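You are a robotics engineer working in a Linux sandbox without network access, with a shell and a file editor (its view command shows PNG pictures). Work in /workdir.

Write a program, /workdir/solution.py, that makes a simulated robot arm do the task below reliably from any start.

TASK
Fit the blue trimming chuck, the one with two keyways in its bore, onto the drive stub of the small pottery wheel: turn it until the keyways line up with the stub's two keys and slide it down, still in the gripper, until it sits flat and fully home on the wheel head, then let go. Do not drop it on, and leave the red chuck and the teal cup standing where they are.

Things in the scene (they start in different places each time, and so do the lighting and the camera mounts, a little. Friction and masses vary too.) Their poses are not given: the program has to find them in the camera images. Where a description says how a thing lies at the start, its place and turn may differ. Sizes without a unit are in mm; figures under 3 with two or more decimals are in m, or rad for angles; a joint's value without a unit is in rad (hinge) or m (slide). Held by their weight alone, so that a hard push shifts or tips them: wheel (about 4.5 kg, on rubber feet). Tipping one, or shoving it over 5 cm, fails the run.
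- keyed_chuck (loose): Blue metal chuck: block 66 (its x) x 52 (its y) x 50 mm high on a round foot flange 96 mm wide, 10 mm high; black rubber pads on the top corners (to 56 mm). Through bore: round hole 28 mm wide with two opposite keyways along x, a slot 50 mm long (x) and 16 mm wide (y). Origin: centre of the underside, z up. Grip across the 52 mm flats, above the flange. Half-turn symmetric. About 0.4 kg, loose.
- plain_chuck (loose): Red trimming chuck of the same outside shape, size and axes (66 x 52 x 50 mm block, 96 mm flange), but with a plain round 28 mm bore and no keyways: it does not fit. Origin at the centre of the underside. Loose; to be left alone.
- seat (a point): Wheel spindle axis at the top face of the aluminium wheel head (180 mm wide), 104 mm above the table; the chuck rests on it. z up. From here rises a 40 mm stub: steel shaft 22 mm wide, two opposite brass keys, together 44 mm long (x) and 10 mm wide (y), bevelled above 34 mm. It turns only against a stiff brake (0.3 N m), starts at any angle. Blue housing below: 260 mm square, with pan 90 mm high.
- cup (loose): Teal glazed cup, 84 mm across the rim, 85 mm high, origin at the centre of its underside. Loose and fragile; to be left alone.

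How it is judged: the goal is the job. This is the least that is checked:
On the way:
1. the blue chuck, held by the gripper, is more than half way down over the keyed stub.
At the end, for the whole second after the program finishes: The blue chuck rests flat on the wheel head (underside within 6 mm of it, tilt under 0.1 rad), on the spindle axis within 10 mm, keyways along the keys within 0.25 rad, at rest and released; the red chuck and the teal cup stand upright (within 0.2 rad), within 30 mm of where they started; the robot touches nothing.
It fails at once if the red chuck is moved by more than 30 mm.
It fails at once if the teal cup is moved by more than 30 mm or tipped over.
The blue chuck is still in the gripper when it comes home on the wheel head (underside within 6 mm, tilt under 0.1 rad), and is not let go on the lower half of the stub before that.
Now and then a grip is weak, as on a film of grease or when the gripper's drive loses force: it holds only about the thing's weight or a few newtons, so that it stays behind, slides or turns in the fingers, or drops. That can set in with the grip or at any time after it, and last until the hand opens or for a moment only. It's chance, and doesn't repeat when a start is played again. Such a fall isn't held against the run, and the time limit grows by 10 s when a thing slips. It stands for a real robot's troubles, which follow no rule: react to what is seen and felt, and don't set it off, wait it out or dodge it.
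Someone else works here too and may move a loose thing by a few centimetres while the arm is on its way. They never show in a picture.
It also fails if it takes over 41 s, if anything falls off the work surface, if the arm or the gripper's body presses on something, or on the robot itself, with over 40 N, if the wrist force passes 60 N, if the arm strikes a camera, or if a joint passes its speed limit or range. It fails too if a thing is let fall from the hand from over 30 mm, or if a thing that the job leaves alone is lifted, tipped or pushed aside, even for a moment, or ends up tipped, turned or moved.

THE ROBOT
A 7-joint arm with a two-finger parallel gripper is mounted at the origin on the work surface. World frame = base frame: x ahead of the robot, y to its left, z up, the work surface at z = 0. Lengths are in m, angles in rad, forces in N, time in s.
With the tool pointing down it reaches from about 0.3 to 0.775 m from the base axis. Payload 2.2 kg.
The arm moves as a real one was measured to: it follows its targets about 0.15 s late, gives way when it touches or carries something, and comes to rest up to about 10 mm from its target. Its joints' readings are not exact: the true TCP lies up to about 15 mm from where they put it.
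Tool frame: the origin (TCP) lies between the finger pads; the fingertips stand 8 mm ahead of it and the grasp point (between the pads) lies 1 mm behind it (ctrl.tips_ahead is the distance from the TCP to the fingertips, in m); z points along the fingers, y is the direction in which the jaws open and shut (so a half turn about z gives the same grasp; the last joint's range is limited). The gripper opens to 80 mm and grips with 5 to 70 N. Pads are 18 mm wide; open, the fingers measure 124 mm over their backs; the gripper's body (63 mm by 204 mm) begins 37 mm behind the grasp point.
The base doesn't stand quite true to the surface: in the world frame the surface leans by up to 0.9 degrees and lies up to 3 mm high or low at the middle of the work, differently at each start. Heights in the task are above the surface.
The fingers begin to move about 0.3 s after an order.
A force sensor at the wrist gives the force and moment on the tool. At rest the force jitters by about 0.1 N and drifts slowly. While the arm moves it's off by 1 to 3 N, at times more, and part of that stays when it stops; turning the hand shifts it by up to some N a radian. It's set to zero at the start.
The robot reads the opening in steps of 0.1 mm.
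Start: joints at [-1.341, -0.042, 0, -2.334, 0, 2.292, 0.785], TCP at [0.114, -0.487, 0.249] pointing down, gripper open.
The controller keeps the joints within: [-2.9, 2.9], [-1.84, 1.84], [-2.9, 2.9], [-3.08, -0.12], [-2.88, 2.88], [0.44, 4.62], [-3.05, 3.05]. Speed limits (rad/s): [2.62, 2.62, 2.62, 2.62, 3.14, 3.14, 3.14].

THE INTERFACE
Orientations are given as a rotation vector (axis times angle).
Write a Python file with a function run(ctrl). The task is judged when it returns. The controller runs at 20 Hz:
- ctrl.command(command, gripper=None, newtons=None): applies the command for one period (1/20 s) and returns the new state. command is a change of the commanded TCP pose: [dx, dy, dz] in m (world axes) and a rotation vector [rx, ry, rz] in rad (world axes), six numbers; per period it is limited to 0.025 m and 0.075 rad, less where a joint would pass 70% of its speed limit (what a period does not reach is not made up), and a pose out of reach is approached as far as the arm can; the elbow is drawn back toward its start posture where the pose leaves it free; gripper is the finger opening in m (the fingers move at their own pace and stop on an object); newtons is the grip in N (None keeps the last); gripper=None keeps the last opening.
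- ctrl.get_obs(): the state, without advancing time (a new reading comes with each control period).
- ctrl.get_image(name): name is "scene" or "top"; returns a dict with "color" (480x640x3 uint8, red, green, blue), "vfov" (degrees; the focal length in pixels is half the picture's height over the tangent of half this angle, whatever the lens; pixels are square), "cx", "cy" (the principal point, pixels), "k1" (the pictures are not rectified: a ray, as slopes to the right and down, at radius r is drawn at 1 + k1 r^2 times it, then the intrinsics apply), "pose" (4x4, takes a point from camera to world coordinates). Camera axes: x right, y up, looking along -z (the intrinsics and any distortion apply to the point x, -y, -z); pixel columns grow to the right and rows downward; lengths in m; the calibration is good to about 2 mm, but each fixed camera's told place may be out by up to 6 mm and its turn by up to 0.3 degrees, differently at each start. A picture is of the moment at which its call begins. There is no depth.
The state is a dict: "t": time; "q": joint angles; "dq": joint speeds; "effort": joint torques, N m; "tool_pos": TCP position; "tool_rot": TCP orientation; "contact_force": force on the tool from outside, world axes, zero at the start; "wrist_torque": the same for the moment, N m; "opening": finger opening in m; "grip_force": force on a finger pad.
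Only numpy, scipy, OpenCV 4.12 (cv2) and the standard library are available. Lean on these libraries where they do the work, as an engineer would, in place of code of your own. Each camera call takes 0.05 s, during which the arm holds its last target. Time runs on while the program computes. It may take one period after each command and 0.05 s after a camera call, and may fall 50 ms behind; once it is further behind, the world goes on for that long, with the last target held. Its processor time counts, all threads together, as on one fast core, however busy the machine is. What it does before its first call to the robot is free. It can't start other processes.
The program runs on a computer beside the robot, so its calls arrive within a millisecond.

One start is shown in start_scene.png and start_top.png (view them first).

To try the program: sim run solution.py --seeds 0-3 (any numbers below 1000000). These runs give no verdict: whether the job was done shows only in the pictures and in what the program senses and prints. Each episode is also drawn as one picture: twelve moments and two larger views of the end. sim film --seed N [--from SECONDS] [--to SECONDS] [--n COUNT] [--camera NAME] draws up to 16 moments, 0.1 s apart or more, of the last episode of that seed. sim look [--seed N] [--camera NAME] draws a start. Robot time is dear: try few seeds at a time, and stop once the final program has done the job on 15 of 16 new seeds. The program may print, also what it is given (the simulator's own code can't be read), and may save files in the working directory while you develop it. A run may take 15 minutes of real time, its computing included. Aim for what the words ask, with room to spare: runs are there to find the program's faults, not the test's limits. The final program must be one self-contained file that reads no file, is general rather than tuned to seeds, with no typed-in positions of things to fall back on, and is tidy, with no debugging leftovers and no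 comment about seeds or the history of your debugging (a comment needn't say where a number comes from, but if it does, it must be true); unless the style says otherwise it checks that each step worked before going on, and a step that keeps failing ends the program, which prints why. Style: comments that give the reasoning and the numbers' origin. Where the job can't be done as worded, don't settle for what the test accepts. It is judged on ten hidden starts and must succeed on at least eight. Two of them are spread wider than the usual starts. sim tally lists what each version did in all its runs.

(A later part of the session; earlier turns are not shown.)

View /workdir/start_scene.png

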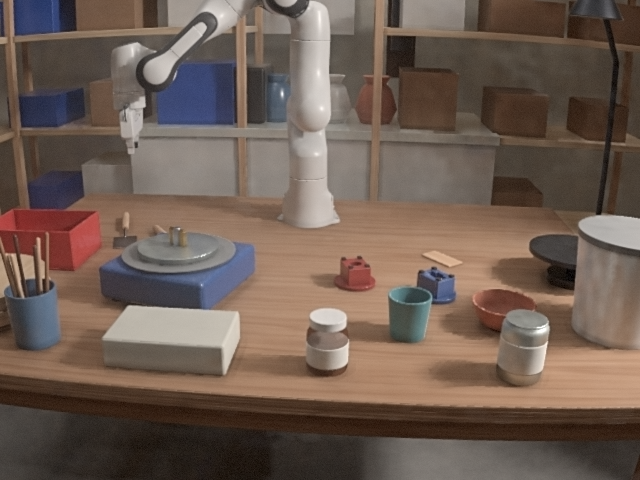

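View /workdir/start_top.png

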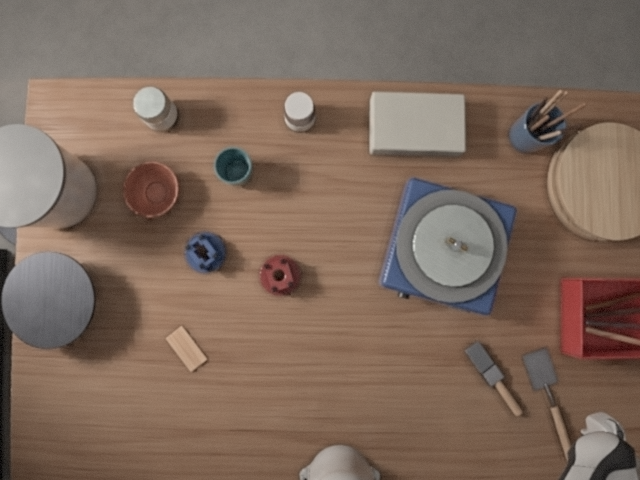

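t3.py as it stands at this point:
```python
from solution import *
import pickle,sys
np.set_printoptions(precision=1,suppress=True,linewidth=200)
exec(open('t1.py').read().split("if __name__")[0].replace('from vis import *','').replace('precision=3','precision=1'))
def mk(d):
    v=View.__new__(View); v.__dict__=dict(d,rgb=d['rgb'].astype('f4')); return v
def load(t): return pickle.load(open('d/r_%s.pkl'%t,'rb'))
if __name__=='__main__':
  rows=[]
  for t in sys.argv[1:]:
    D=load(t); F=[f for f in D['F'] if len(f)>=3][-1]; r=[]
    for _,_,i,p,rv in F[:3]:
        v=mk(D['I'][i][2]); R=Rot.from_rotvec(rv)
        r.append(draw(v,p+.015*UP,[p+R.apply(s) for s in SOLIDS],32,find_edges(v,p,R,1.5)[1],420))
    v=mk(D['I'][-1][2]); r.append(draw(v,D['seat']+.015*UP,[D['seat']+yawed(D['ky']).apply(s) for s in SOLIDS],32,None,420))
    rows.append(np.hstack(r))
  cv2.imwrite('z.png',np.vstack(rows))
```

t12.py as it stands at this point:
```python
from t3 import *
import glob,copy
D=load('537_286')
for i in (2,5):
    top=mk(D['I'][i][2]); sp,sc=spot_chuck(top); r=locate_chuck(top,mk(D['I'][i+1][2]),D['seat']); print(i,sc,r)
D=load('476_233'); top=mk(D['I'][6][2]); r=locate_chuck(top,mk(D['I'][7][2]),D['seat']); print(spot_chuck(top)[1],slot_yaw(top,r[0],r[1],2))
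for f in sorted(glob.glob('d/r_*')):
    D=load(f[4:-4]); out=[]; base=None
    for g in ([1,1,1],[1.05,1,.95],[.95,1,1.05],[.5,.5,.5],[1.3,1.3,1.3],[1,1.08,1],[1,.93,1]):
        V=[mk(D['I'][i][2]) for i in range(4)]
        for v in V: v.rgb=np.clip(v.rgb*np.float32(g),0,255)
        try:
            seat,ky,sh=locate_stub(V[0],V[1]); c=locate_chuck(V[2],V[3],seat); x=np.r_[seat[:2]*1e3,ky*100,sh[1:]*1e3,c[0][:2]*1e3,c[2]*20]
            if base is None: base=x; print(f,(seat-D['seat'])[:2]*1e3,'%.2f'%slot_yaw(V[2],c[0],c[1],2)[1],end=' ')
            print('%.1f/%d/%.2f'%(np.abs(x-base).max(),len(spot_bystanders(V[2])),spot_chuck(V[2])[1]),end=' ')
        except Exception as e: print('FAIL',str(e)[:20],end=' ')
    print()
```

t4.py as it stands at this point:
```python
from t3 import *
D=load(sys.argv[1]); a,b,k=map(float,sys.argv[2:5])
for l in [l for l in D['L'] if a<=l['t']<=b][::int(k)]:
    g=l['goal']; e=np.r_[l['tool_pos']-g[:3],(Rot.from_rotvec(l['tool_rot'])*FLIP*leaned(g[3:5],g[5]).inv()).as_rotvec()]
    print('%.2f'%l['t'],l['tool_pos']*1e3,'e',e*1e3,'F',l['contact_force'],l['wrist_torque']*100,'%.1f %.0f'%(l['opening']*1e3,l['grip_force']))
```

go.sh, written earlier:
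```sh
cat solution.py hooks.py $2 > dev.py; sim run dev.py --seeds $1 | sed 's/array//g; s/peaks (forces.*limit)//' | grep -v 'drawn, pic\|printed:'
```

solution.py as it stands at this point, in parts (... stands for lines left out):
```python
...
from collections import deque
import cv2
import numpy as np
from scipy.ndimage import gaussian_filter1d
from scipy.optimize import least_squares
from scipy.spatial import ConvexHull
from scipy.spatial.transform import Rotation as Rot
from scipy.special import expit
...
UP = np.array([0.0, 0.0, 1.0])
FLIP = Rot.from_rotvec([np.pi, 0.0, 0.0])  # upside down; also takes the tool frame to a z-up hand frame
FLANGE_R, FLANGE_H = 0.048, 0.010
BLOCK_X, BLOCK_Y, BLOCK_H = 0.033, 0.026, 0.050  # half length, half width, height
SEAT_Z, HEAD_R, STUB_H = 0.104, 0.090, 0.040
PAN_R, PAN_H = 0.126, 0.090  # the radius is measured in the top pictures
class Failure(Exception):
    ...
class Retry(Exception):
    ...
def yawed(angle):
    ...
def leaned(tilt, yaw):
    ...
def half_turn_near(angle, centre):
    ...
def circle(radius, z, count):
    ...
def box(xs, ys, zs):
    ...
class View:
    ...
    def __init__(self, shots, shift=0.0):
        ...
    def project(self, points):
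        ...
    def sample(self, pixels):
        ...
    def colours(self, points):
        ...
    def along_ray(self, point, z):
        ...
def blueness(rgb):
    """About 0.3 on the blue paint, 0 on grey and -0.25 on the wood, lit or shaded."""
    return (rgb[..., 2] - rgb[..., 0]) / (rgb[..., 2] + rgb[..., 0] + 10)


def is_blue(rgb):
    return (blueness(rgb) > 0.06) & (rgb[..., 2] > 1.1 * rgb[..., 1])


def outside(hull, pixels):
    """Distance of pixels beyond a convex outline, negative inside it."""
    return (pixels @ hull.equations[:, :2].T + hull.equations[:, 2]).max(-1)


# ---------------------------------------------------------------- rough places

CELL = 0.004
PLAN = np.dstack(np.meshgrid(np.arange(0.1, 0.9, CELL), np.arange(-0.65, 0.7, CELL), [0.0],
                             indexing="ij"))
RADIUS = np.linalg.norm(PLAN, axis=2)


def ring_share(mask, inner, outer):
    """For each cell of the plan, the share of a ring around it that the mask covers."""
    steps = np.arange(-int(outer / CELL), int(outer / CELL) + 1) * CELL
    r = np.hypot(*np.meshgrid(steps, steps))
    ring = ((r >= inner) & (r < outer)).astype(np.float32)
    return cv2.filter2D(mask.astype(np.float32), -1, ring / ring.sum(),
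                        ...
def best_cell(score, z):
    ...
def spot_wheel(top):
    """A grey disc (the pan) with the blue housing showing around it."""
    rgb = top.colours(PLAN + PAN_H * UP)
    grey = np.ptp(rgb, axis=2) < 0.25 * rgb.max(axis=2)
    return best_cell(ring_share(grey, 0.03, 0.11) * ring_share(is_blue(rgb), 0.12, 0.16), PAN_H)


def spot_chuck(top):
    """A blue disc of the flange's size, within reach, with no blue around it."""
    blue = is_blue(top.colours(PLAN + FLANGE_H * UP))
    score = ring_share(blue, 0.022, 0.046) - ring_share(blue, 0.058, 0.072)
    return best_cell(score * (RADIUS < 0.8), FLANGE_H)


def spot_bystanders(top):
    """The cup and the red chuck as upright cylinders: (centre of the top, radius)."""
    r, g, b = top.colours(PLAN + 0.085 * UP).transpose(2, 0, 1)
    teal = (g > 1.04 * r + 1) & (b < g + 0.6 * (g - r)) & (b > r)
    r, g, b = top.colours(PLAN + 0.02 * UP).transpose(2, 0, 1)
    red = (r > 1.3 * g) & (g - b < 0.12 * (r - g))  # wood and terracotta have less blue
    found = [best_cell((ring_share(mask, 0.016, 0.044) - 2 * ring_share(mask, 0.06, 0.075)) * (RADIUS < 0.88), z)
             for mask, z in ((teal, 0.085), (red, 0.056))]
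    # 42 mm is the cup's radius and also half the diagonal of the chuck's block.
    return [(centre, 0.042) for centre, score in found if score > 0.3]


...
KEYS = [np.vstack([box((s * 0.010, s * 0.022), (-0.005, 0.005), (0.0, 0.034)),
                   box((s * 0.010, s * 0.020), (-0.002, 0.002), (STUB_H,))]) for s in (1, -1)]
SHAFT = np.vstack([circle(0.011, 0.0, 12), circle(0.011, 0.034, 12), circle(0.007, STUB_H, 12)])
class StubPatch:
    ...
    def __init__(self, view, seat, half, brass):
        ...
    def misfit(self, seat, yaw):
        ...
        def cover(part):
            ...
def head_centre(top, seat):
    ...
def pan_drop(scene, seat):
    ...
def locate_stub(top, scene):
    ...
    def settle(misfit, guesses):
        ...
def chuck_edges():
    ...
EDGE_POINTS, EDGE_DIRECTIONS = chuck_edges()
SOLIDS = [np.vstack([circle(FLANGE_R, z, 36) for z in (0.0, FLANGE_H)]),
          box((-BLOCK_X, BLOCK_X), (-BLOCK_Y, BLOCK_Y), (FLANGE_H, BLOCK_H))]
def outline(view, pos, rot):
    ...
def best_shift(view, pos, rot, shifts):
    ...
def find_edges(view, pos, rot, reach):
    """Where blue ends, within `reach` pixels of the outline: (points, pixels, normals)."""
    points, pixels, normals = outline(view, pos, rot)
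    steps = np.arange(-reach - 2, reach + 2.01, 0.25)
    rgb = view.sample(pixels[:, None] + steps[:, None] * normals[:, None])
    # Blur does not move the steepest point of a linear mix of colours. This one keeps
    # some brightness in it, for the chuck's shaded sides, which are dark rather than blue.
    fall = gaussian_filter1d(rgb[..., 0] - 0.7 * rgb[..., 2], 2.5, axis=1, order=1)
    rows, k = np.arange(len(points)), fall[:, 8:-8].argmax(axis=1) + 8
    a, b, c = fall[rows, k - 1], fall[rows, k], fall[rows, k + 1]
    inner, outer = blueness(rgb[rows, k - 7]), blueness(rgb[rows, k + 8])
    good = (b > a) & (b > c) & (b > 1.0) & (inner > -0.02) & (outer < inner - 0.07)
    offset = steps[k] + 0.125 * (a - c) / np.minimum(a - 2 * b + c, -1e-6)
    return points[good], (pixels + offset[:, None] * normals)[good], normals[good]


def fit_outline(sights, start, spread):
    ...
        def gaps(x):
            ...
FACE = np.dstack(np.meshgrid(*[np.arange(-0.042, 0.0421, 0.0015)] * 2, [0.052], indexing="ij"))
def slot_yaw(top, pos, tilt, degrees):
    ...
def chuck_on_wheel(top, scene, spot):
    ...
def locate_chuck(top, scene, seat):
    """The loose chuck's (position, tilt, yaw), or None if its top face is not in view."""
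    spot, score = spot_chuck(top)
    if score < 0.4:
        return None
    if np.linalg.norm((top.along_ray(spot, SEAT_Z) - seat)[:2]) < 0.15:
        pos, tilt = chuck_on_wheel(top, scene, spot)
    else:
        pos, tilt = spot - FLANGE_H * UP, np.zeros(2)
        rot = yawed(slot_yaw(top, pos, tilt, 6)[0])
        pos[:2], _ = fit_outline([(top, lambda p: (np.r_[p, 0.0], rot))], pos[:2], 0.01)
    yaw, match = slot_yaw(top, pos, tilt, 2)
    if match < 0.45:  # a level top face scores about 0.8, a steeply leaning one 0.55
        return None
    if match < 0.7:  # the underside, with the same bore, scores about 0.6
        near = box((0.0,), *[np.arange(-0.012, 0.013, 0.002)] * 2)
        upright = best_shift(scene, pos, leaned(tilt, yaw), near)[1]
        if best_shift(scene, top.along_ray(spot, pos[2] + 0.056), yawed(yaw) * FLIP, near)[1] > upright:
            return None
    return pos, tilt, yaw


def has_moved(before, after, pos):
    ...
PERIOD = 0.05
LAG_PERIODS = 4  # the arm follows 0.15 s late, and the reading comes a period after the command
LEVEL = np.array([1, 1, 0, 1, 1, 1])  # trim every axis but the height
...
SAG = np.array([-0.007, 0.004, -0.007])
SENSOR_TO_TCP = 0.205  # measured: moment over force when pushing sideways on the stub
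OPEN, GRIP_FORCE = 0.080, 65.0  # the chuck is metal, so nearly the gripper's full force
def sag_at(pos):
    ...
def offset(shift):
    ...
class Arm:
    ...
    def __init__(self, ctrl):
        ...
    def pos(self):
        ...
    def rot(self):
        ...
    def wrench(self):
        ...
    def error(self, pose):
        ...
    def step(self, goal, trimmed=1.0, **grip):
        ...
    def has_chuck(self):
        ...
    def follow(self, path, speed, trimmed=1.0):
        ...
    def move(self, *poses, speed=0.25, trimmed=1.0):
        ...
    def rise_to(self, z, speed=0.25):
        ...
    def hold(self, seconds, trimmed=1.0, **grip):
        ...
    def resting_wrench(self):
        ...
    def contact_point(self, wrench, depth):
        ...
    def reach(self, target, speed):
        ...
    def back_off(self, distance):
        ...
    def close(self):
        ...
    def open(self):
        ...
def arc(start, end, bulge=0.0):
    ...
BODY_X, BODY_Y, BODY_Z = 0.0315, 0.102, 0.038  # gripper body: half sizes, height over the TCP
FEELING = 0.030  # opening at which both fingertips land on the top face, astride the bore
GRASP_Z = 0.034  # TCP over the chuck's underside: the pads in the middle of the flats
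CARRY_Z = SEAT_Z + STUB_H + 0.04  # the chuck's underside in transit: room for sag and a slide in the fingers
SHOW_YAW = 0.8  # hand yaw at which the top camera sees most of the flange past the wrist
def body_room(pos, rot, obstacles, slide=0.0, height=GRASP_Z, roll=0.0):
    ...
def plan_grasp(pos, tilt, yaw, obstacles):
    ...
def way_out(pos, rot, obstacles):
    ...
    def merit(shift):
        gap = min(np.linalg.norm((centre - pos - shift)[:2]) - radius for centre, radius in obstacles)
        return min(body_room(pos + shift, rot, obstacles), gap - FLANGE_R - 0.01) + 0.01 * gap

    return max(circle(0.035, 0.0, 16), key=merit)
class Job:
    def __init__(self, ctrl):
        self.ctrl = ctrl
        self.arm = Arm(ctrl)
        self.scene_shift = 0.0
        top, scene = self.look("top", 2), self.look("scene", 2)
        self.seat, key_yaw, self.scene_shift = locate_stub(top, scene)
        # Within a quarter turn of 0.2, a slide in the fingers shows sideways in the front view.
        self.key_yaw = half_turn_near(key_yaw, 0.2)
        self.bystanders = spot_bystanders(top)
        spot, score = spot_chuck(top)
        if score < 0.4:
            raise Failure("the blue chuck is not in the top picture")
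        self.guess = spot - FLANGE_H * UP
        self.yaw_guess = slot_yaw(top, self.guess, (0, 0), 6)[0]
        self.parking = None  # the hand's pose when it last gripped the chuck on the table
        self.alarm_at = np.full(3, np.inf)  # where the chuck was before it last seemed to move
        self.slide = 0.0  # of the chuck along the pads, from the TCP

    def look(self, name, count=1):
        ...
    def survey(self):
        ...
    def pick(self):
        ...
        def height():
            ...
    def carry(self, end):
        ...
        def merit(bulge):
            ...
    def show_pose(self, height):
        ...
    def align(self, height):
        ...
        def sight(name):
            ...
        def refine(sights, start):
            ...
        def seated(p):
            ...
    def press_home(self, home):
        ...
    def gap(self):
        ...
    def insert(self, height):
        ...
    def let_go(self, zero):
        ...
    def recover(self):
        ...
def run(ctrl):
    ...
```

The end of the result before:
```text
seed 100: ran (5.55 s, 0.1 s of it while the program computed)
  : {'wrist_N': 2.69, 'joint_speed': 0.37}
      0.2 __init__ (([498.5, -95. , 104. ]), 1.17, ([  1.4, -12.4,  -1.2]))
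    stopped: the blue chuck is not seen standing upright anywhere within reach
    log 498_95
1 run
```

```bash
cd /workdir; cat > t16.py <<'E'
from t3 import *
D=load('498_95'); r=[]
for i in (0,2,4):
    top=mk(D['I'][i][2]); s,q=spot_chuck(top); print(s*1e3,q)
    p=np.array([.385,.385,0]); r.append(draw(top,p,[],40,None,480))
    u=np.round(top.project(p)).astype(int); 
    if i==2: print(np.round(100*blueness(top.rgb[u[1]-30:u[1]+31:3,u[0]-30:u[0]+31:3])).astype(int))
cv2.imwrite('z.png',np.hstack(r))
E
python3 t16.py; time sim look --seed 200 --camera top; ls pics | grep -v film
```

View /workdir/z.png

```text
[432.  10.  10.] 0.4550109
[436.  10.  10.] 0.46060276
[[-15 -15 -15 -15 -16 -16 -17 -16 -16 -16 -16 -16 -17 -16 -16 -16 -16 -16 -17 -17 -17]
 [-15 -15 -15 -15 -15 -15 -16 -16 -15 -16 -16 -16 -16 -16 -16 -16 -16 -17 -16 -17 -16]
 [-15 -15 -15 -15 -15 -16 -16 -16 -16 -16 -16 -16 -16 -16 -16 -16 -17 -17 -17 -17 -16]
 [-15 -15 -15 -15 -15 -15 -16 -15 -15 -15 -16 -16 -16 -16 -16 -17 -17 -18 -18 -17 -17]
 [-15 -15 -16 -16 -16 -16 -16 -16 -16 -17 -17 -17 -17 -17 -17 -17 -17 -18 -18 -17 -17]
 [-14 -15 -15 -15 -15 -15 -16 -17 -17 -17 -17 -17 -17 -17 -17 -17 -17 -17 -16 -17 -17]
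 [-13 -14 -14 -14 -14 -14 -15 -15 -15 -17 -17 -17 -17 -17 -17 -17 -18 -17 -17 -17 -17]
 [-14 -15 -15 -15 -16 -15 -15 -15 -15 -15 -15 -16 -16 -16 -16 -17 -16 -16 -16 -17 -16]
 [-14 -14 -14 -15 -15 -15 -15 -15 -14 -12 -12 -11 -11 -13 -15 -16 -17 -15 -15 -16 -16]
 [-13 -13 -14 -14 -14 -15 -14 -11  -6  -2   0   1   1  -1  -6 -13 -15 -17 -17 -16 -16]
 [-13 -13 -13 -14 -15 -14 -10  -3   2   3   4   4   5   7   4  -1 -11 -15 -16 -15 -16]
 [-14 -14 -14 -14 -14 -11   0   5   3   4   5   4   4   5   6   5  -1 -11 -15 -16 -15]
 [-14 -14 -14 -14 -13  -5   7   9   8   9   9   9   5   3   4   5   4  -5 -13 -16 -16]
 [-14 -14 -14 -14 -12   0   9  10   8  10  10   9   9   5   4   4   5   1 -12 -15 -16]
 [-13 -14 -14 -13  -9   4   8   4   3   4   6   8   9   9   6   4   4   2 -10 -15 -17]
 [-13 -14 -14 -13 -11   4   8   5  -2  -7  -7   5   8   8   5   3   3   2  -9 -15 -17]
 [-13 -13 -14 -13 -12   4  10   8   2  -4 -10  -3   6   8   3   3   3   1  -9 -16 -16]
 [-13 -14 -15 -14 -10   2  10  10   8   2  -4  -5   3   7   5   4   3   0 -11 -15 -16]
 [-13 -13 -13 -14 -12  -3   9  10   9   9   5   2   6   9  10   6   2  -5 -13 -16 -15]
 [-13 -13 -13 -14 -13  -8   3   9  10   9   8   8   9  11   8   4  -3 -10 -15 -16 -16]
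 [-13 -13 -14 -13 -14 -12  -5   3   8   8   7   6   8  10   6  -1 -10 -15 -15 -16 -15]]
[432.  10.  10.] 0.4580973
picture: /workdir/pics/look_1.png
look_1.png

real	0m5.616s
user	0m0.070s
sys	0m0.017s
```

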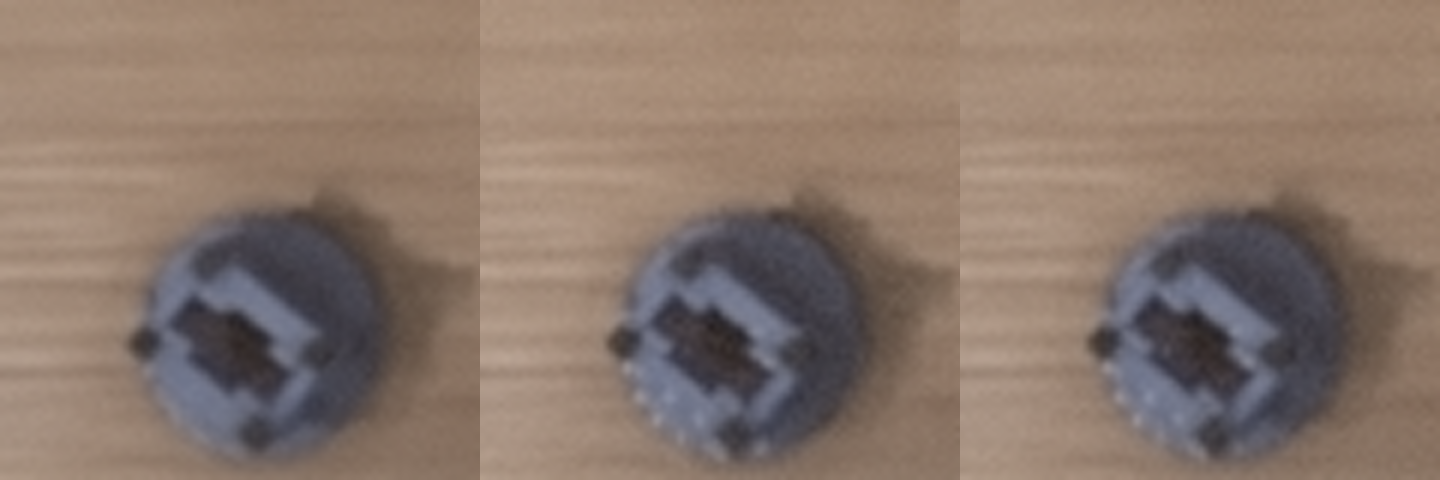

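```bash
cd /workdir; python3 - <<'E'
s=open('solution.py').read()
def rep(a,b):
    global s
    assert s.count(a)==1,(s.count(a),a); s=s.replace(a,b)
def between(a,b,new):
    global s
    i=s.index(a); j=s.index(b,i) if b else len(s); s=s[:i]+new+s[j:]
rep('''    return (blueness(rgb) > 0.06) & (rgb[..., 2] > 1.1 * rgb[..., 1])''','''    """Anything bluer than the (slightly warm) greys, since glare washes the paint out."""
    return (blueness(rgb) > 0.0) & (rgb[..., 2] > 1.03 * rgb[..., 1])''')
rep("About 0.3 on the blue paint, 0 on grey and -0.25 on the wood, lit or shaded.","About 0.3 on the blue paint (0.05 in glare), just under 0 on grey and -0.2 on wood.")
between("def spot_chuck","def spot_bystanders",'''def spot_chuck(top):
    """A blue disc of the flange's size, within reach, with no blue around it."""
    blue = is_blue(top.colours(PLAN + FLANGE_H * UP))
    score = (ring_share(blue, 0.022, 0.046) - ring_share(blue, 0.058, 0.072)) * (RADIUS < 0.8)
    # A corner of the wheel's housing can look much the same, but it has no bore.
    spots = []
    for _ in range(3):
        spot, share = best_cell(score, FLANGE_H)
        spots.append((spot, share * (0.5 + slot_yaw(top, spot - FLANGE_H * UP, (0, 0), 15)[1])))
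        score[np.linalg.norm(PLAN[..., :2] - spot[:2], axis=2) < 0.07] = 0.0
    return max(spots, key=lambda s: s[1])


''')
rep("outer < inner - 0.07","outer < inner - 0.05")
open('solution.py','w').write(s)
E
mkdir -p lk; for s in $(seq 200 289); do f=$(sim look --seed $s --camera top | sed 's/picture: //'); cp $f lk/$s.png; done
cat > t17.py <<'E'
from t3 import *
import glob
base=load('498_95')['I'][0][2]; out=[]
def ev(top,name):
    w,ws=spot_wheel(top); s,q=spot_chuck(top); pos=s-FLANGE_H*UP; rot=yawed(slot_yaw(top,pos,(0,0),6)[0])
    pos[:2],n=fit_outline([(top, lambda p: (np.r_[p, 0.0], rot))], pos[:2], 0.01); y,m=slot_yaw(top,pos,(0,0),2); B=spot_bystanders(top)
    seat=head_centre(top,np.r_[w[:2],SEAT_Z]); ob=B+[(np.r_[seat[:2],PAN_H],PAN_R)]; g=plan_grasp(pos,np.zeros(2),y,ob)
    out.append((q,name,top,pos,y,m,ws,len(B),n,seat,body_room(pos,yawed(y),ob),g[3:5]))
for f in sorted(glob.glob('lk/*.png')): ev(mk(dict(base,rgb=cv2.imread(f)[:,:,::-1])),f)
for f in sorted(glob.glob('d/r_*')): ev(mk(load(f[4:-4])['I'][2][2]),f)
out.sort(key=lambda o:o[0]+o[5])
for o in out[:12]: print(o[1],'%.2f match %.2f wheel %.2f'%(o[0],o[5],o[6]),o[7],o[8],o[3]*1e3)
print('min wheel',min(o[6] for o in out),'bystanders missed',[(o[1],o[7]) for o in out if o[7]<2]); print('cramped',[(o[1],round(o[10]*1e3),bool(o[11].any())) for o in out if o[10]<.012])
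for k in (3,9): P=np.array([o[k] for o in out]); print(P.min(0)*1e3,P.max(0)*1e3,np.linalg.norm(P[:,:2],axis=1).max())
cv2.imwrite('z.png',np.vstack([np.hstack([draw(o[2],o[3],[o[3]+yawed(o[4]).apply(s) for s in (SOLIDS[0],SOLIDS[1][1::2])],30) for o in out[i:i+6]]) for i in (0,6)]))
E
python3 t17.py; python3 t12.py | head -3
```

View /workdir/z.png

```text
lk/214.png 1.11 match 0.79 wheel 0.42 2 [77] [430.1 178.1   0. ]
lk/259.png 1.10 match 0.80 wheel 0.52 2 [90] [506.2 131.1   0. ]
lk/276.png 1.13 match 0.79 wheel 0.50 2 [72] [594.4 250.2   0. ]
lk/219.png 1.16 match 0.76 wheel 0.46 2 [58] [482.9 356.3   0. ]
lk/222.png 1.13 match 0.79 wheel 0.46 2 [36] [504.1 365.    0. ]
lk/261.png 1.12 match 0.81 wheel 0.41 2 [51] [342.7 319.8   0. ]
lk/204.png 1.15 match 0.80 wheel 0.46 2 [49] [520.4 448.9   0. ]
lk/226.png 1.15 match 0.81 wheel 0.44 2 [70] [425.2 189.9   0. ]
lk/220.png 1.15 match 0.80 wheel 0.43 2 [61] [418.  207.9   0. ]
lk/257.png 1.11 match 0.84 wheel 0.46 2 [48] [523.3 418.7   0. ]
lk/231.png 1.20 match 0.75 wheel 0.45 2 [70] [530.  274.1   0. ]
lk/280.png 1.18 match 0.78 wheel 0.41 2 [57] [329.4 402.1   0. ]
min wheel 0.38339382 bystanders missed [('lk/274.png', 1)]
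cramped [('lk/223.png', -1, False), ('lk/249.png', 12, False), ('lk/207.png', -13, True), ('lk/264.png', -13, False), ('lk/230.png', -13, True), ('lk/242.png', 6, False), ('lk/279.png', 3, False), ('lk/268.png', 11, False), ('lk/218.png', 9, False), ('lk/284.png', 5, False), ('lk/233.png', -3, True)]
[327.9 -12.3   0. ] [688.4 482.6   0. ] 0.7159391987130932
[ 369.  -345.3  104. ] [597.2 -73.7 104. ] 0.6715261255499351
2 1.1758930886357974 (array([0.5, 0.1, 0. ]), array([0., 0.]), np.float64(1.9547687622336491))
5 0.8875542544787254 None
0.44306649785360064 (np.float64(0.7330382858376184), np.float64(0.6482302447909698))
```

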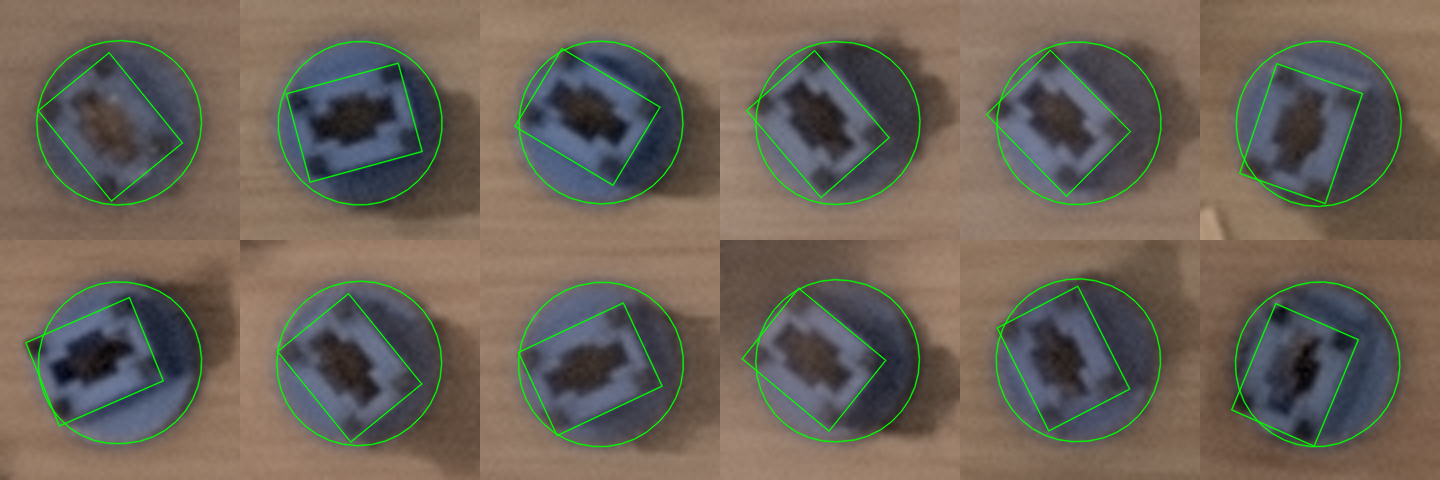

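```bash
cd /workdir; python3 - <<'E'
s=open('solution.py').read()
def rep(a,b,n=1):
    global s
    assert s.count(a)==n,(s.count(a),a); s=s.replace(a,b)
rep("        spots.append((spot, share * (0.5 + slot_yaw(top, spot - FLANGE_H * UP, (0, 0), 15)[1])))\n","""        bore = slot_yaw(top, spot - FLANGE_H * UP, (0, 0), 15)[1]
        spots.append((spot, share * (0.5 + max(bore, 0.3))))  # a leaning chuck's bore matches badly too
""")
rep("if score < 0.4:","if score < CHUCK_SCORE:",2)
rep("RADIUS = np.linalg.norm(PLAN, axis=2)\n","RADIUS = np.linalg.norm(PLAN, axis=2)\nCHUCK_SCORE = 0.55  # half of what spot_chuck gives a standing chuck in the worst light seen\n")
open('solution.py','w').write(s)
E
cat > pl.py <<'E'
_pg=plan_grasp
def plan_grasp(pos,tilt,yaw,obs):
    r=_pg(pos,tilt,yaw,obs); print('plan',(r-np.r_[pos,tilt,yaw])*1e3,'room %.1f'%(1e3*body_room(pos,leaned(tilt,yaw),obs))); return r
E
sh go.sh 100,207,230,233,264,222 pl.py | grep -v 'gap\|press_home'
```

```text
seed 100: ran (21.65 s, 0.05 s of it while the program computed)
  : {'wrist_N': 12.47, 'joint_speed': 0.33}
      0.2 __init__ (([498.5, -95. , 104. ]), 1.17, ([  1.4, -12.4,  -1.2]))
      3.7 survey (([348.3, 376.6,   0. ]), ([0., 0.]), 0.87, [([720., 234.,  85.]), ([536., 202.,  56.])])
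      6.8 reach ((([-1.1, -2. , 11.1]), ([-13.7,   2.9])), ([ -1.2,  -1. , -17.3,  -1. ,   5.6,   5.3]), ([357.2, 380. ,  64.3]))
    plan [ 0.  0. 34.  0.  0.  0.] room 12.0
      8.7 reach (None, ([  1.3,   0.9, -15. ,   2.4,  -3.9,  10.9]), ([354.7, 378.1,  48.3]))
      9.9 pick 33.5
     14.7 align (([-4.8, -4.7, -1.9,  7.2,  0. ]), [37, 50, 38])
    done: the chuck is home on the wheel head
    log 498_95
seed 207: ran (24.95 s)
  : {'wrist_N': 9.65, 'joint_speed': 0.38}; upsets: ['keyed_chuck was moved 16 mm at 2.6 s']
      0.2 __init__ (([ 444.3, -105. ,  104. ]), 0.98, ([ 2.3, -4.1, -5.7]))
      3.5 survey (([601.7, 257.9,   0. ]), ([0., 0.]), 1.95, [([704., 250.,  85.]), ([484., 154.,  56.])])
      6.5 reach ((([-2.7, -1.3,  6.4]), ([  3.2, -38.6])), ([  0.7,   0.6, -12.6,  -0.5,  -1.7,   0.9]), ([609. , 256.4,  67.6]))
    plan [   0.     0.    40.    59.9 -148.3    0. ] room -13.0
      8.5 reach (None, ([  3.2,   1.1, -12.5,  -1.4,  -3.6,  -1.1]), ([607.2, 256.1,  57.2]))
     11.8 reach (None, ([ -1.4,   1.5,  -5. , -10.6,  40.9, -10.7]), ([598.4, 288.2,  49.7]))
     13.1 pick 40.2
     17.3 align (([ -4.6,   8.9,  -7.2, -10. ,   0. ]), [26, 48, 51])
    done: the chuck is home on the wheel head
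    log 444_105
seed 230: ran (24.45 s)
  : {'wrist_N': 9.27, 'joint_speed': 0.5}
      0.2 __init__ (([ 376.4, -242.4,  104. ]), -0.0, ([-2.4,  1.9,  5.5]))
      3.0 survey (([660.4, 167. ,   0. ]), ([0., 0.]), 2.65, [([744., 262.,  85.]), ([524., 326.,  56.])])
      5.9 reach ((([-2.2, -1.1,  6.7]), ([-4. , 27.4])), ([ -0.1,   0. , -13.6,  -2.1,  -3.6,   0.2]), ([668.2, 164.8,  64.6]))
    plan [  0.    0.   40.  141.3 -75.1   0. ] room -13.0
      8.0 reach (None, ([  2. ,   2.6, -13.3,   1.8,  -3. ,  -1.2]), ([666.5, 162.9,  55. ]))
     11.3 reach (None, ([ -2.3,  -4.7,  -4.2, -45. ,  34.7, -10.1]), ([646. , 145.4,  46. ]))
     12.6 pick 39.5
     17.6 align (([2.5, 9. , 1.1, 4. , 0. ]), [23, 45, 55])
    done: the chuck is home on the wheel head
    log 376_242
seed 233: ran (26.35 s)
  : {'wrist_N': 13.84, 'joint_speed': 0.41}
      0.2 __init__ (([ 433.3, -114.2,  104. ]), -1.08, ([ 0.3,  6.8, -1.9]))
      3.3 survey (([565.5, 296.9,   0. ]), ([0., 0.]), 1.61, [([708., 294.,  85.]), ([532., 174.,  56.])])
      6.2 reach ((([-3.9, -2.4, 10.2]), ([  3.8, -20.6])), ([ -0.3,   0.3, -14.9,   0. ,  -0.5,   1.9]), ([573.8, 296.2,  69.9]))
    plan [   0.     0.    40.     5.6 -159.9    0. ] room -1.7
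      8.2 reach (None, ([  3.5,   0.3, -12.1,  -8.8,  -8.4,  -3.5]), ([570.8, 296.3,  59.2]))
     11.6 reach (None, ([-2.2,  1.4, -5.6, 12.3, 55.7, 12.4]), ([551.8, 320. ,  52.6]))
     12.8 pick 40.6
     18.9 align (([-5. ,  6.7, -1.4,  1.1,  0. ]), [31, 48, 49])
    done: the chuck is home on the wheel head
    log 433_114
seed 264: ran (22.35 s)
  : {'wrist_N': 9.49, 'joint_speed': 0.43}; upsets: ['keyed_chuck was moved 24 mm at 2.7 s']
      0.2 __init__ (([ 513.8, -262.4,  104. ]), -0.23, ([-2.4, -0.1,  6. ]))
      3.4 survey (([620. , 324.7,   0. ]), ([0., 0.]), 0.42, [([736., 242.,  85.]), ([416., 190.,  56.])])
      6.2 reach ((([-2.9, -0.9,  7.1]), ([ 11.2, -34.8])), ([  0.1,   0.2, -12.9,   2.8,  -5.6,   1.4]), ([627.9, 324.3,  65.9]))
    plan [-13.7  -6.1  34.    0.    0.    0. ] room 3.8
      8.4 reach (None, ([  0.6,   0.1, -13.5,  -0.8,  -3. ,   0.1]), ([613.8, 318.2,  50.9]))
      9.7 pick 34.4
     15.2 align (([ 5.9,  7.5, -1.6,  8.5,  0. ]), [24, 39, 43])
    done: the chuck is home on the wheel head
    log 513_262
seed 222: ran (27.55 s)
  : {'wrist_N': 10.3, 'joint_speed': 0.38}; upsets: ['keyed_chuck was moved 31 mm at 4.3 s']
      0.2 __init__ (([ 416.9, -245.6,  104. ]), 1.4, ([ 0.9, -2.7, -1.8]))
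      3.6 survey (([503.1, 393.9,   0. ]), ([0., 0.]), 0.8, [([716., 214.,  85.]), ([456., 194.,  56.])])
    5.0 s: the chuck was moved
      8.0 survey (([530.7, 378.7,   0. ]), ([0., 0.]), 0.8, [([716., 214.,  85.]), ([456., 194.,  56.])])
     10.9 reach ((([-1.1, -0.9,  3.8]), ([  3.5, -20.4])), ([ -0.1,  -0.9, -12.9,  -2.5,  -3.4,   0.5]), ([538.8, 380.4,  65.9]))
    plan [ 0.  0. 34.  0.  0.  0.] room 12.0
     12.8 reach (None, ([  0.5,  -1. , -13.3,  -1.9,  -5.7,  -1.4]), ([538.2, 380.5,  50.7]))
     14.1 pick 34.8
     19.6 align (([-2.3,  2.5, -5.6,  3.5,  0. ]), [27, 50, 54])
    done: the chuck is home on the wheel head
    log 416_245
6 run
```

```bash
cd /workdir; cat > t18.py <<'E'
from t3 import *
import glob
for f in sorted(glob.glob('d/r_*')):
    D=load(f[4:-4]); S=[mk(i[2]) for i in D['I'] if i[0]=='scene']; T=[mk(i[2]) for i in D['I'] if i[0]=='top']; out=[]
    if len(S)<5: continue
    for c,_ in spot_bystanders(T[1]):
        u=tuple(np.round(S[1].project(c*[1,1,.6]))); ch=lambda v:np.log((v.rgb[...,0]+5)/(v.rgb[...,1]+5))
        a=cv2.getRectSubPix(ch(S[1]),(45,41),u); b=cv2.getRectSubPix(ch(S[-1]),(57,53),u)
        s=cv2.resize(cv2.matchTemplate(b,a,cv2.TM_CCOEFF_NORMED),None,fx=9,fy=9,interpolation=cv2.INTER_CUBIC); _,m,_,p=cv2.minMaxLoc(s); out.append(((np.array(p)-4)/9-6,round(m,2)))
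    if max(np.abs(o[0]).max() for o in out)>.25 or f[4:-4] in('444_105','376_242','433_114','513_262'): print(f,out)
E
python3 t18.py; python3 t4.py 444_105 7 13.2 4; sim film --seed 207 --from 6 --to 14 --n 12
```

```text
d/r_376_242.pkl [(array([0.2, 0. ]), 1.0), (array([0., 0.]), 1.0)]
d/r_397_322.pkl [(array([-0.1,  0. ]), 1.0), (array([-0.3,  0. ]), 0.9)]
d/r_428_174.pkl [(array([0.3, 0.2]), 0.99), (array([0., 0.]), 0.99)]
d/r_433_114.pkl [(array([0.3, 0. ]), 0.98), (array([0., 0.]), 0.99)]
d/r_444_105.pkl [(array([0.1, 0.3]), 0.99), (array([ 0. , -0.1]), 0.98)]
d/r_446_145.pkl [(array([-0.4,  0.3]), 0.98), (array([0., 0.]), 0.99)]
d/r_454_212.pkl [(array([0.3, 0.2]), 0.96), (array([0., 0.]), 1.0)]
d/r_513_262.pkl [(array([-0.3,  0.1]), 0.99), (array([0.1, 0. ]), 0.97)]
d/r_568_284.pkl [(array([-0.4, -0.1]), 0.98), (array([-0.2,  0. ]), 0.97)]
7.00 [617.7 261.2  80.7] e [  8.1   4.2   1.1  15.7 -20.5  -1.4] F [-0.7  0.1  0.3] [-4.5  4.3 -0.7] 50.7 0
7.20 [617.7 261.   80.4] e [  8.    4.    0.8  15.  -20.1  -1.3] F [-0.6  0.1 -0.1] [-5.5  4.6 -0.6] 70.7 0
7.40 [617.5 261.   80.2] e [ 7.9  4.1 -0.5 -7.1 33.9 -1. ] F [-0.4 -0.  -0.4] [-5.   5.2 -0.5] 79.8 0
7.60 [620.9 263.4  79.4] e [ 11.3   6.4  -3.2 -18.4  68.9   0.7] F [-0.4  0.6 -0.2] [-4.3  5.1 -2. ] 80.0 0
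7.80 [617.8 261.8  78.5] e [12.6  6.6 -0.8  3.9 14.   2.2] F [-0.4  0.3 -0.8] [-14.3  25.1  -0.1] 80.0 0
8.00 [613.2 259.6  77. ] e [6.5 3.8 7.5 5.3 9.4 0.6] F [-1.2  0.1 -0.3] [-10.9  22.9  -1. ] 80.0 0
8.20 [609.2 257.6  71.5] e [ 1.1  1.2 12.   3.6  9.9 -0.2] F [-0. -0.  0.] [-10.9  21.9  -0.9] 80.0 0
8.40 [607.5 256.4  62.8] e [-2.2 -0.6 13.1  1.9  6.1  0.5] F [-0.1  0.4 -0.4] [-11.   25.6  -0.5] 80.0 0
8.60 [606.8 255.9  52.1] e [-3.6 -1.4  7.3  1.2  1.1  1.4] F [-1.   1.  -0.7] [-12.   26.   -0.7] 80.0 0
8.80 [607.3 256.   49. ] e [-3.1 -1.3  4.2  1.7 -3.2  0.8] F [-0.8 -0.2 -0.2] [-11.2  24.5   0.3] 80.0 0
9.00 [608.6 256.6  50. ] e [-1.8 -0.7  5.3  3.  -6.  -0.5] F [ 0.4 -0.1 -0. ] [-6.6 11.6 -0.3] 64.3 0
9.20 [609.4 256.8  50.7] e [-1.  -0.5  5.9  3.8 -7.5 -0.9] F [-0.1  0.2  1.4] [-13.2  31.4  -0.5] 53.1 64
9.40 [609.4 256.8  50.7] e [-0.9 -0.7  5.9  3.9 -7.5 -0.9] F [-0.7 -0.1  2.2] [-18.3  39.5  -0.4] 53.1 64
9.60 [609.3 257.   50.7] e [ 1.1 -5.5  5.9  3.4 -7.7 -0.8] F [-0.3 -1.4  2.5] [-42.5  33.8  -2.8] 53.1 64
9.80 [607.  262.6  50.7] e [  3.3 -10.8   6.    3.5  -7.8   7.2] F [ 0.5 -1.4  1.7] [-44.   25.7  -3.2] 53.1 64
10.00 [601.3 275.8  50.8] e [ 2.2 -8.7  6.1  4.5 -7.5 23.3] F [ 0.4 -1.6  0.8] [-38.4  29.   -0.5] 53.1 64
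10.20 [596.8 285.8  50.9] e [-0.3 -3.6  6.1  3.5 -8.3 27.7] F [-0.9 -0.2  1.2] [-33.8  33.5   0.7] 53.1 64
10.40 [595.8 288.1  50.9] e [-1.2 -1.6  6.2  2.  -9.3 26.9] F [-0.6 -0.4  1.8] [-25.8  45.9   1.9] 53.1 64
10.60 [595.8 288.   50.9] e [-1.2 -1.6  6.2  2.6 -8.9 25.6] F [-0.8 -0.4  1.7] [-24.4  46.    0.9] 53.1 64
10.80 [595.8 288.   50.9] e [-1.2 -1.6  6.2  2.7 -8.8 24.8] F [-0.8 -0.4  1.6] [-25.9  45.4   2. ] 53.1 64
11.00 [595.5 288.3  50.7] e [-1.5 -1.3  5.9  2.9 -8.4 24.3] F [-0.6 -0.2 -0.3] [-13.2  25.5   0.2] 68.8 0
11.20 [595.5 288.4  50.7] e [ -1.5  -1.3   5.9  11.5 -28.9  23.7] F [-0.5 -0.1 -0.1] [-11.6  25.1  -1. ] 79.7 0
11.40 [595.  287.5  50.3] e [  -2.    -2.1    5.6   48.4 -121.5   19.9] F [-0.5  0.5 -0.5] [-11.9  25.1  -1.3] 80.0 0
11.60 [598.3 287.8  53.7] e [  1.3  -1.8   8.9  16.1 -53.8  11.6] F [-0.2  0.4  1.5] [-2.4  7.7 -0.9] 80.0 0
11.80 [598.5 288.1  50.4] e [  1.5  -1.5   5.6  10.8 -41.6  10.6] F [-0.4 -0.3 -0.2] [-2.   8.6 -0.8] 80.0 0
12.00 [598.6 288.4  49.7] e [  1.6  -1.2   4.9  10.8 -40.9  10.5] F [-0.7  0.3 -0.1] [-2.6  9.6 -2.7] 80.0 0
12.20 [598.8 288.5  49.9] e [  1.8  -1.1   5.2  11.1 -40.8  10. ] F [-0.6 -0.  -0.3] [-3.   7.5 -0.4] 77.9 0
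12.40 [598.7 288.6  49.9] e [  1.7  -1.    5.2  11.3 -40.5   9.7] F [-0.7  0.2 -0.1] [-3.8  8.9 -0.6] 59.3 0
12.60 [598.4 288.6  49.8] e [  1.4  -1.1   5.1  10.6 -38.2   9.3] F [-0.2  0.2 -0.5] [-8.9 13.  -0.4] 51.7 65
12.80 [598.4 288.6  49.8] e [  1.6  -1.    0.8  10.6 -38.2   9.3] F [-0.1 -0.  -0.7] [-12.4  16.6   2.5] 51.7 65
13.00 [599.1 289.   50.9] e [  2.9  -0.4 -14.3  10.5 -37.7   9. ] F [-1.2  0.1 -5.2] [-7.2 16.5 -1.3] 51.7 65
13.20 [602.3 290.8  59.7] e [  6.2   1.4  -7.9  11.6 -40.    8.5] F [-0.8 -0.  -4.1] [-1.8  6.5 -0.5] 51.7 65
picture: /workdir/pics/part_0_207.png
```

View /workdir/pics/part_0_207.png

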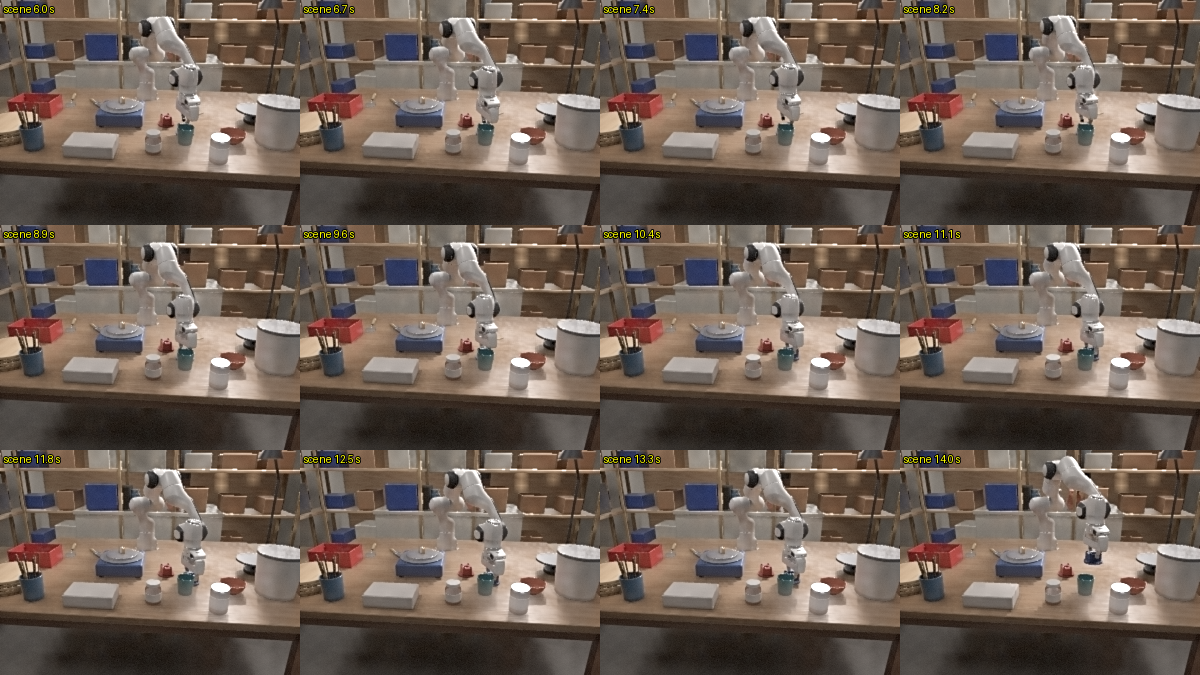

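```bash
cd /workdir; python3 - <<'E'
s=open('solution.py').read()
def rep(a,b,n=1):
    global s
    assert s.count(a)==n,(s.count(a),a); s=s.replace(a,b)
rep("""        return min(body_room(pos + shift, rot, obstacles), gap - FLANGE_R - 0.01) + 0.01 * gap

    return max(circle(0.035, 0.0, 16), key=merit)""","""        room = min(body_room(pos + shift, rot, obstacles), gap - FLANGE_R - 0.01)
        return room + 0.01 * gap - 0.15 * np.linalg.norm(shift)

    return max(np.vstack([circle(length, 0.0, 16) for length in (0.035, 0.05, 0.065)]), key=merit)""")
rep("KEYS = [","# The task gives no size for the bevels; theirs is judged from the pictures.\nKEYS = [")
open('solution.py','w').write(s)
E
sim run solution.py --seeds 500-507 | sed 's/peaks (forces.*limit)//' | grep -v 'printed:\|drawn'
```

```text
seed 500: stopped at 41.00 s: out of time (41.0 s, 0.1 s of it while the program computed)
  : {'wrist_N': 13.18, 'joint_speed': 0.5}; upsets: ['keyed_chuck was moved 22 mm at 3.5 s']
    4.2 s: the chuck was moved
    36.1 s: the chuck does not go over the stub
seed 501: ran (24.3 s)
  : {'wrist_N': 11.22, 'joint_speed': 0.42}
    the grip feels weak: setting the chuck back and gripping again
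    done: the chuck is home on the wheel head
seed 502: ran (24.43 s, 0.08 s of it while the program computed)
  : {'wrist_N': 12.29, 'joint_speed': 0.34}; upsets: ['keyed_chuck was moved 20 mm at 2.8 s']
    done: the chuck is home on the wheel head
seed 503: ran (21.55 s, 0.1 s of it while the program computed)
  : {'wrist_N': 14.41, 'joint_speed': 0.45}
    done: the chuck is home on the wheel head
seed 504: ran (21.5 s, 0.05 s of it while the program computed)
  : {'wrist_N': 10.19, 'joint_speed': 0.41}
    done: the chuck is home on the wheel head
seed 505: ran (21.55 s)
  : {'wrist_N': 16.06, 'joint_speed': 0.55}
    done: the chuck is home on the wheel head
seed 506: ran (26.55 s)
  : {'wrist_N': 11.01, 'joint_speed': 0.45}; upsets: ['keyed_chuck was moved 34 mm at 3.8 s']
    4.7 s: the chuck was moved
    done: the chuck is home on the wheel head
seed 507: ran (22.7 s)
  : {'wrist_N': 11.82, 'joint_speed': 0.4}
    done: the chuck is home on the wheel head
8 run
```

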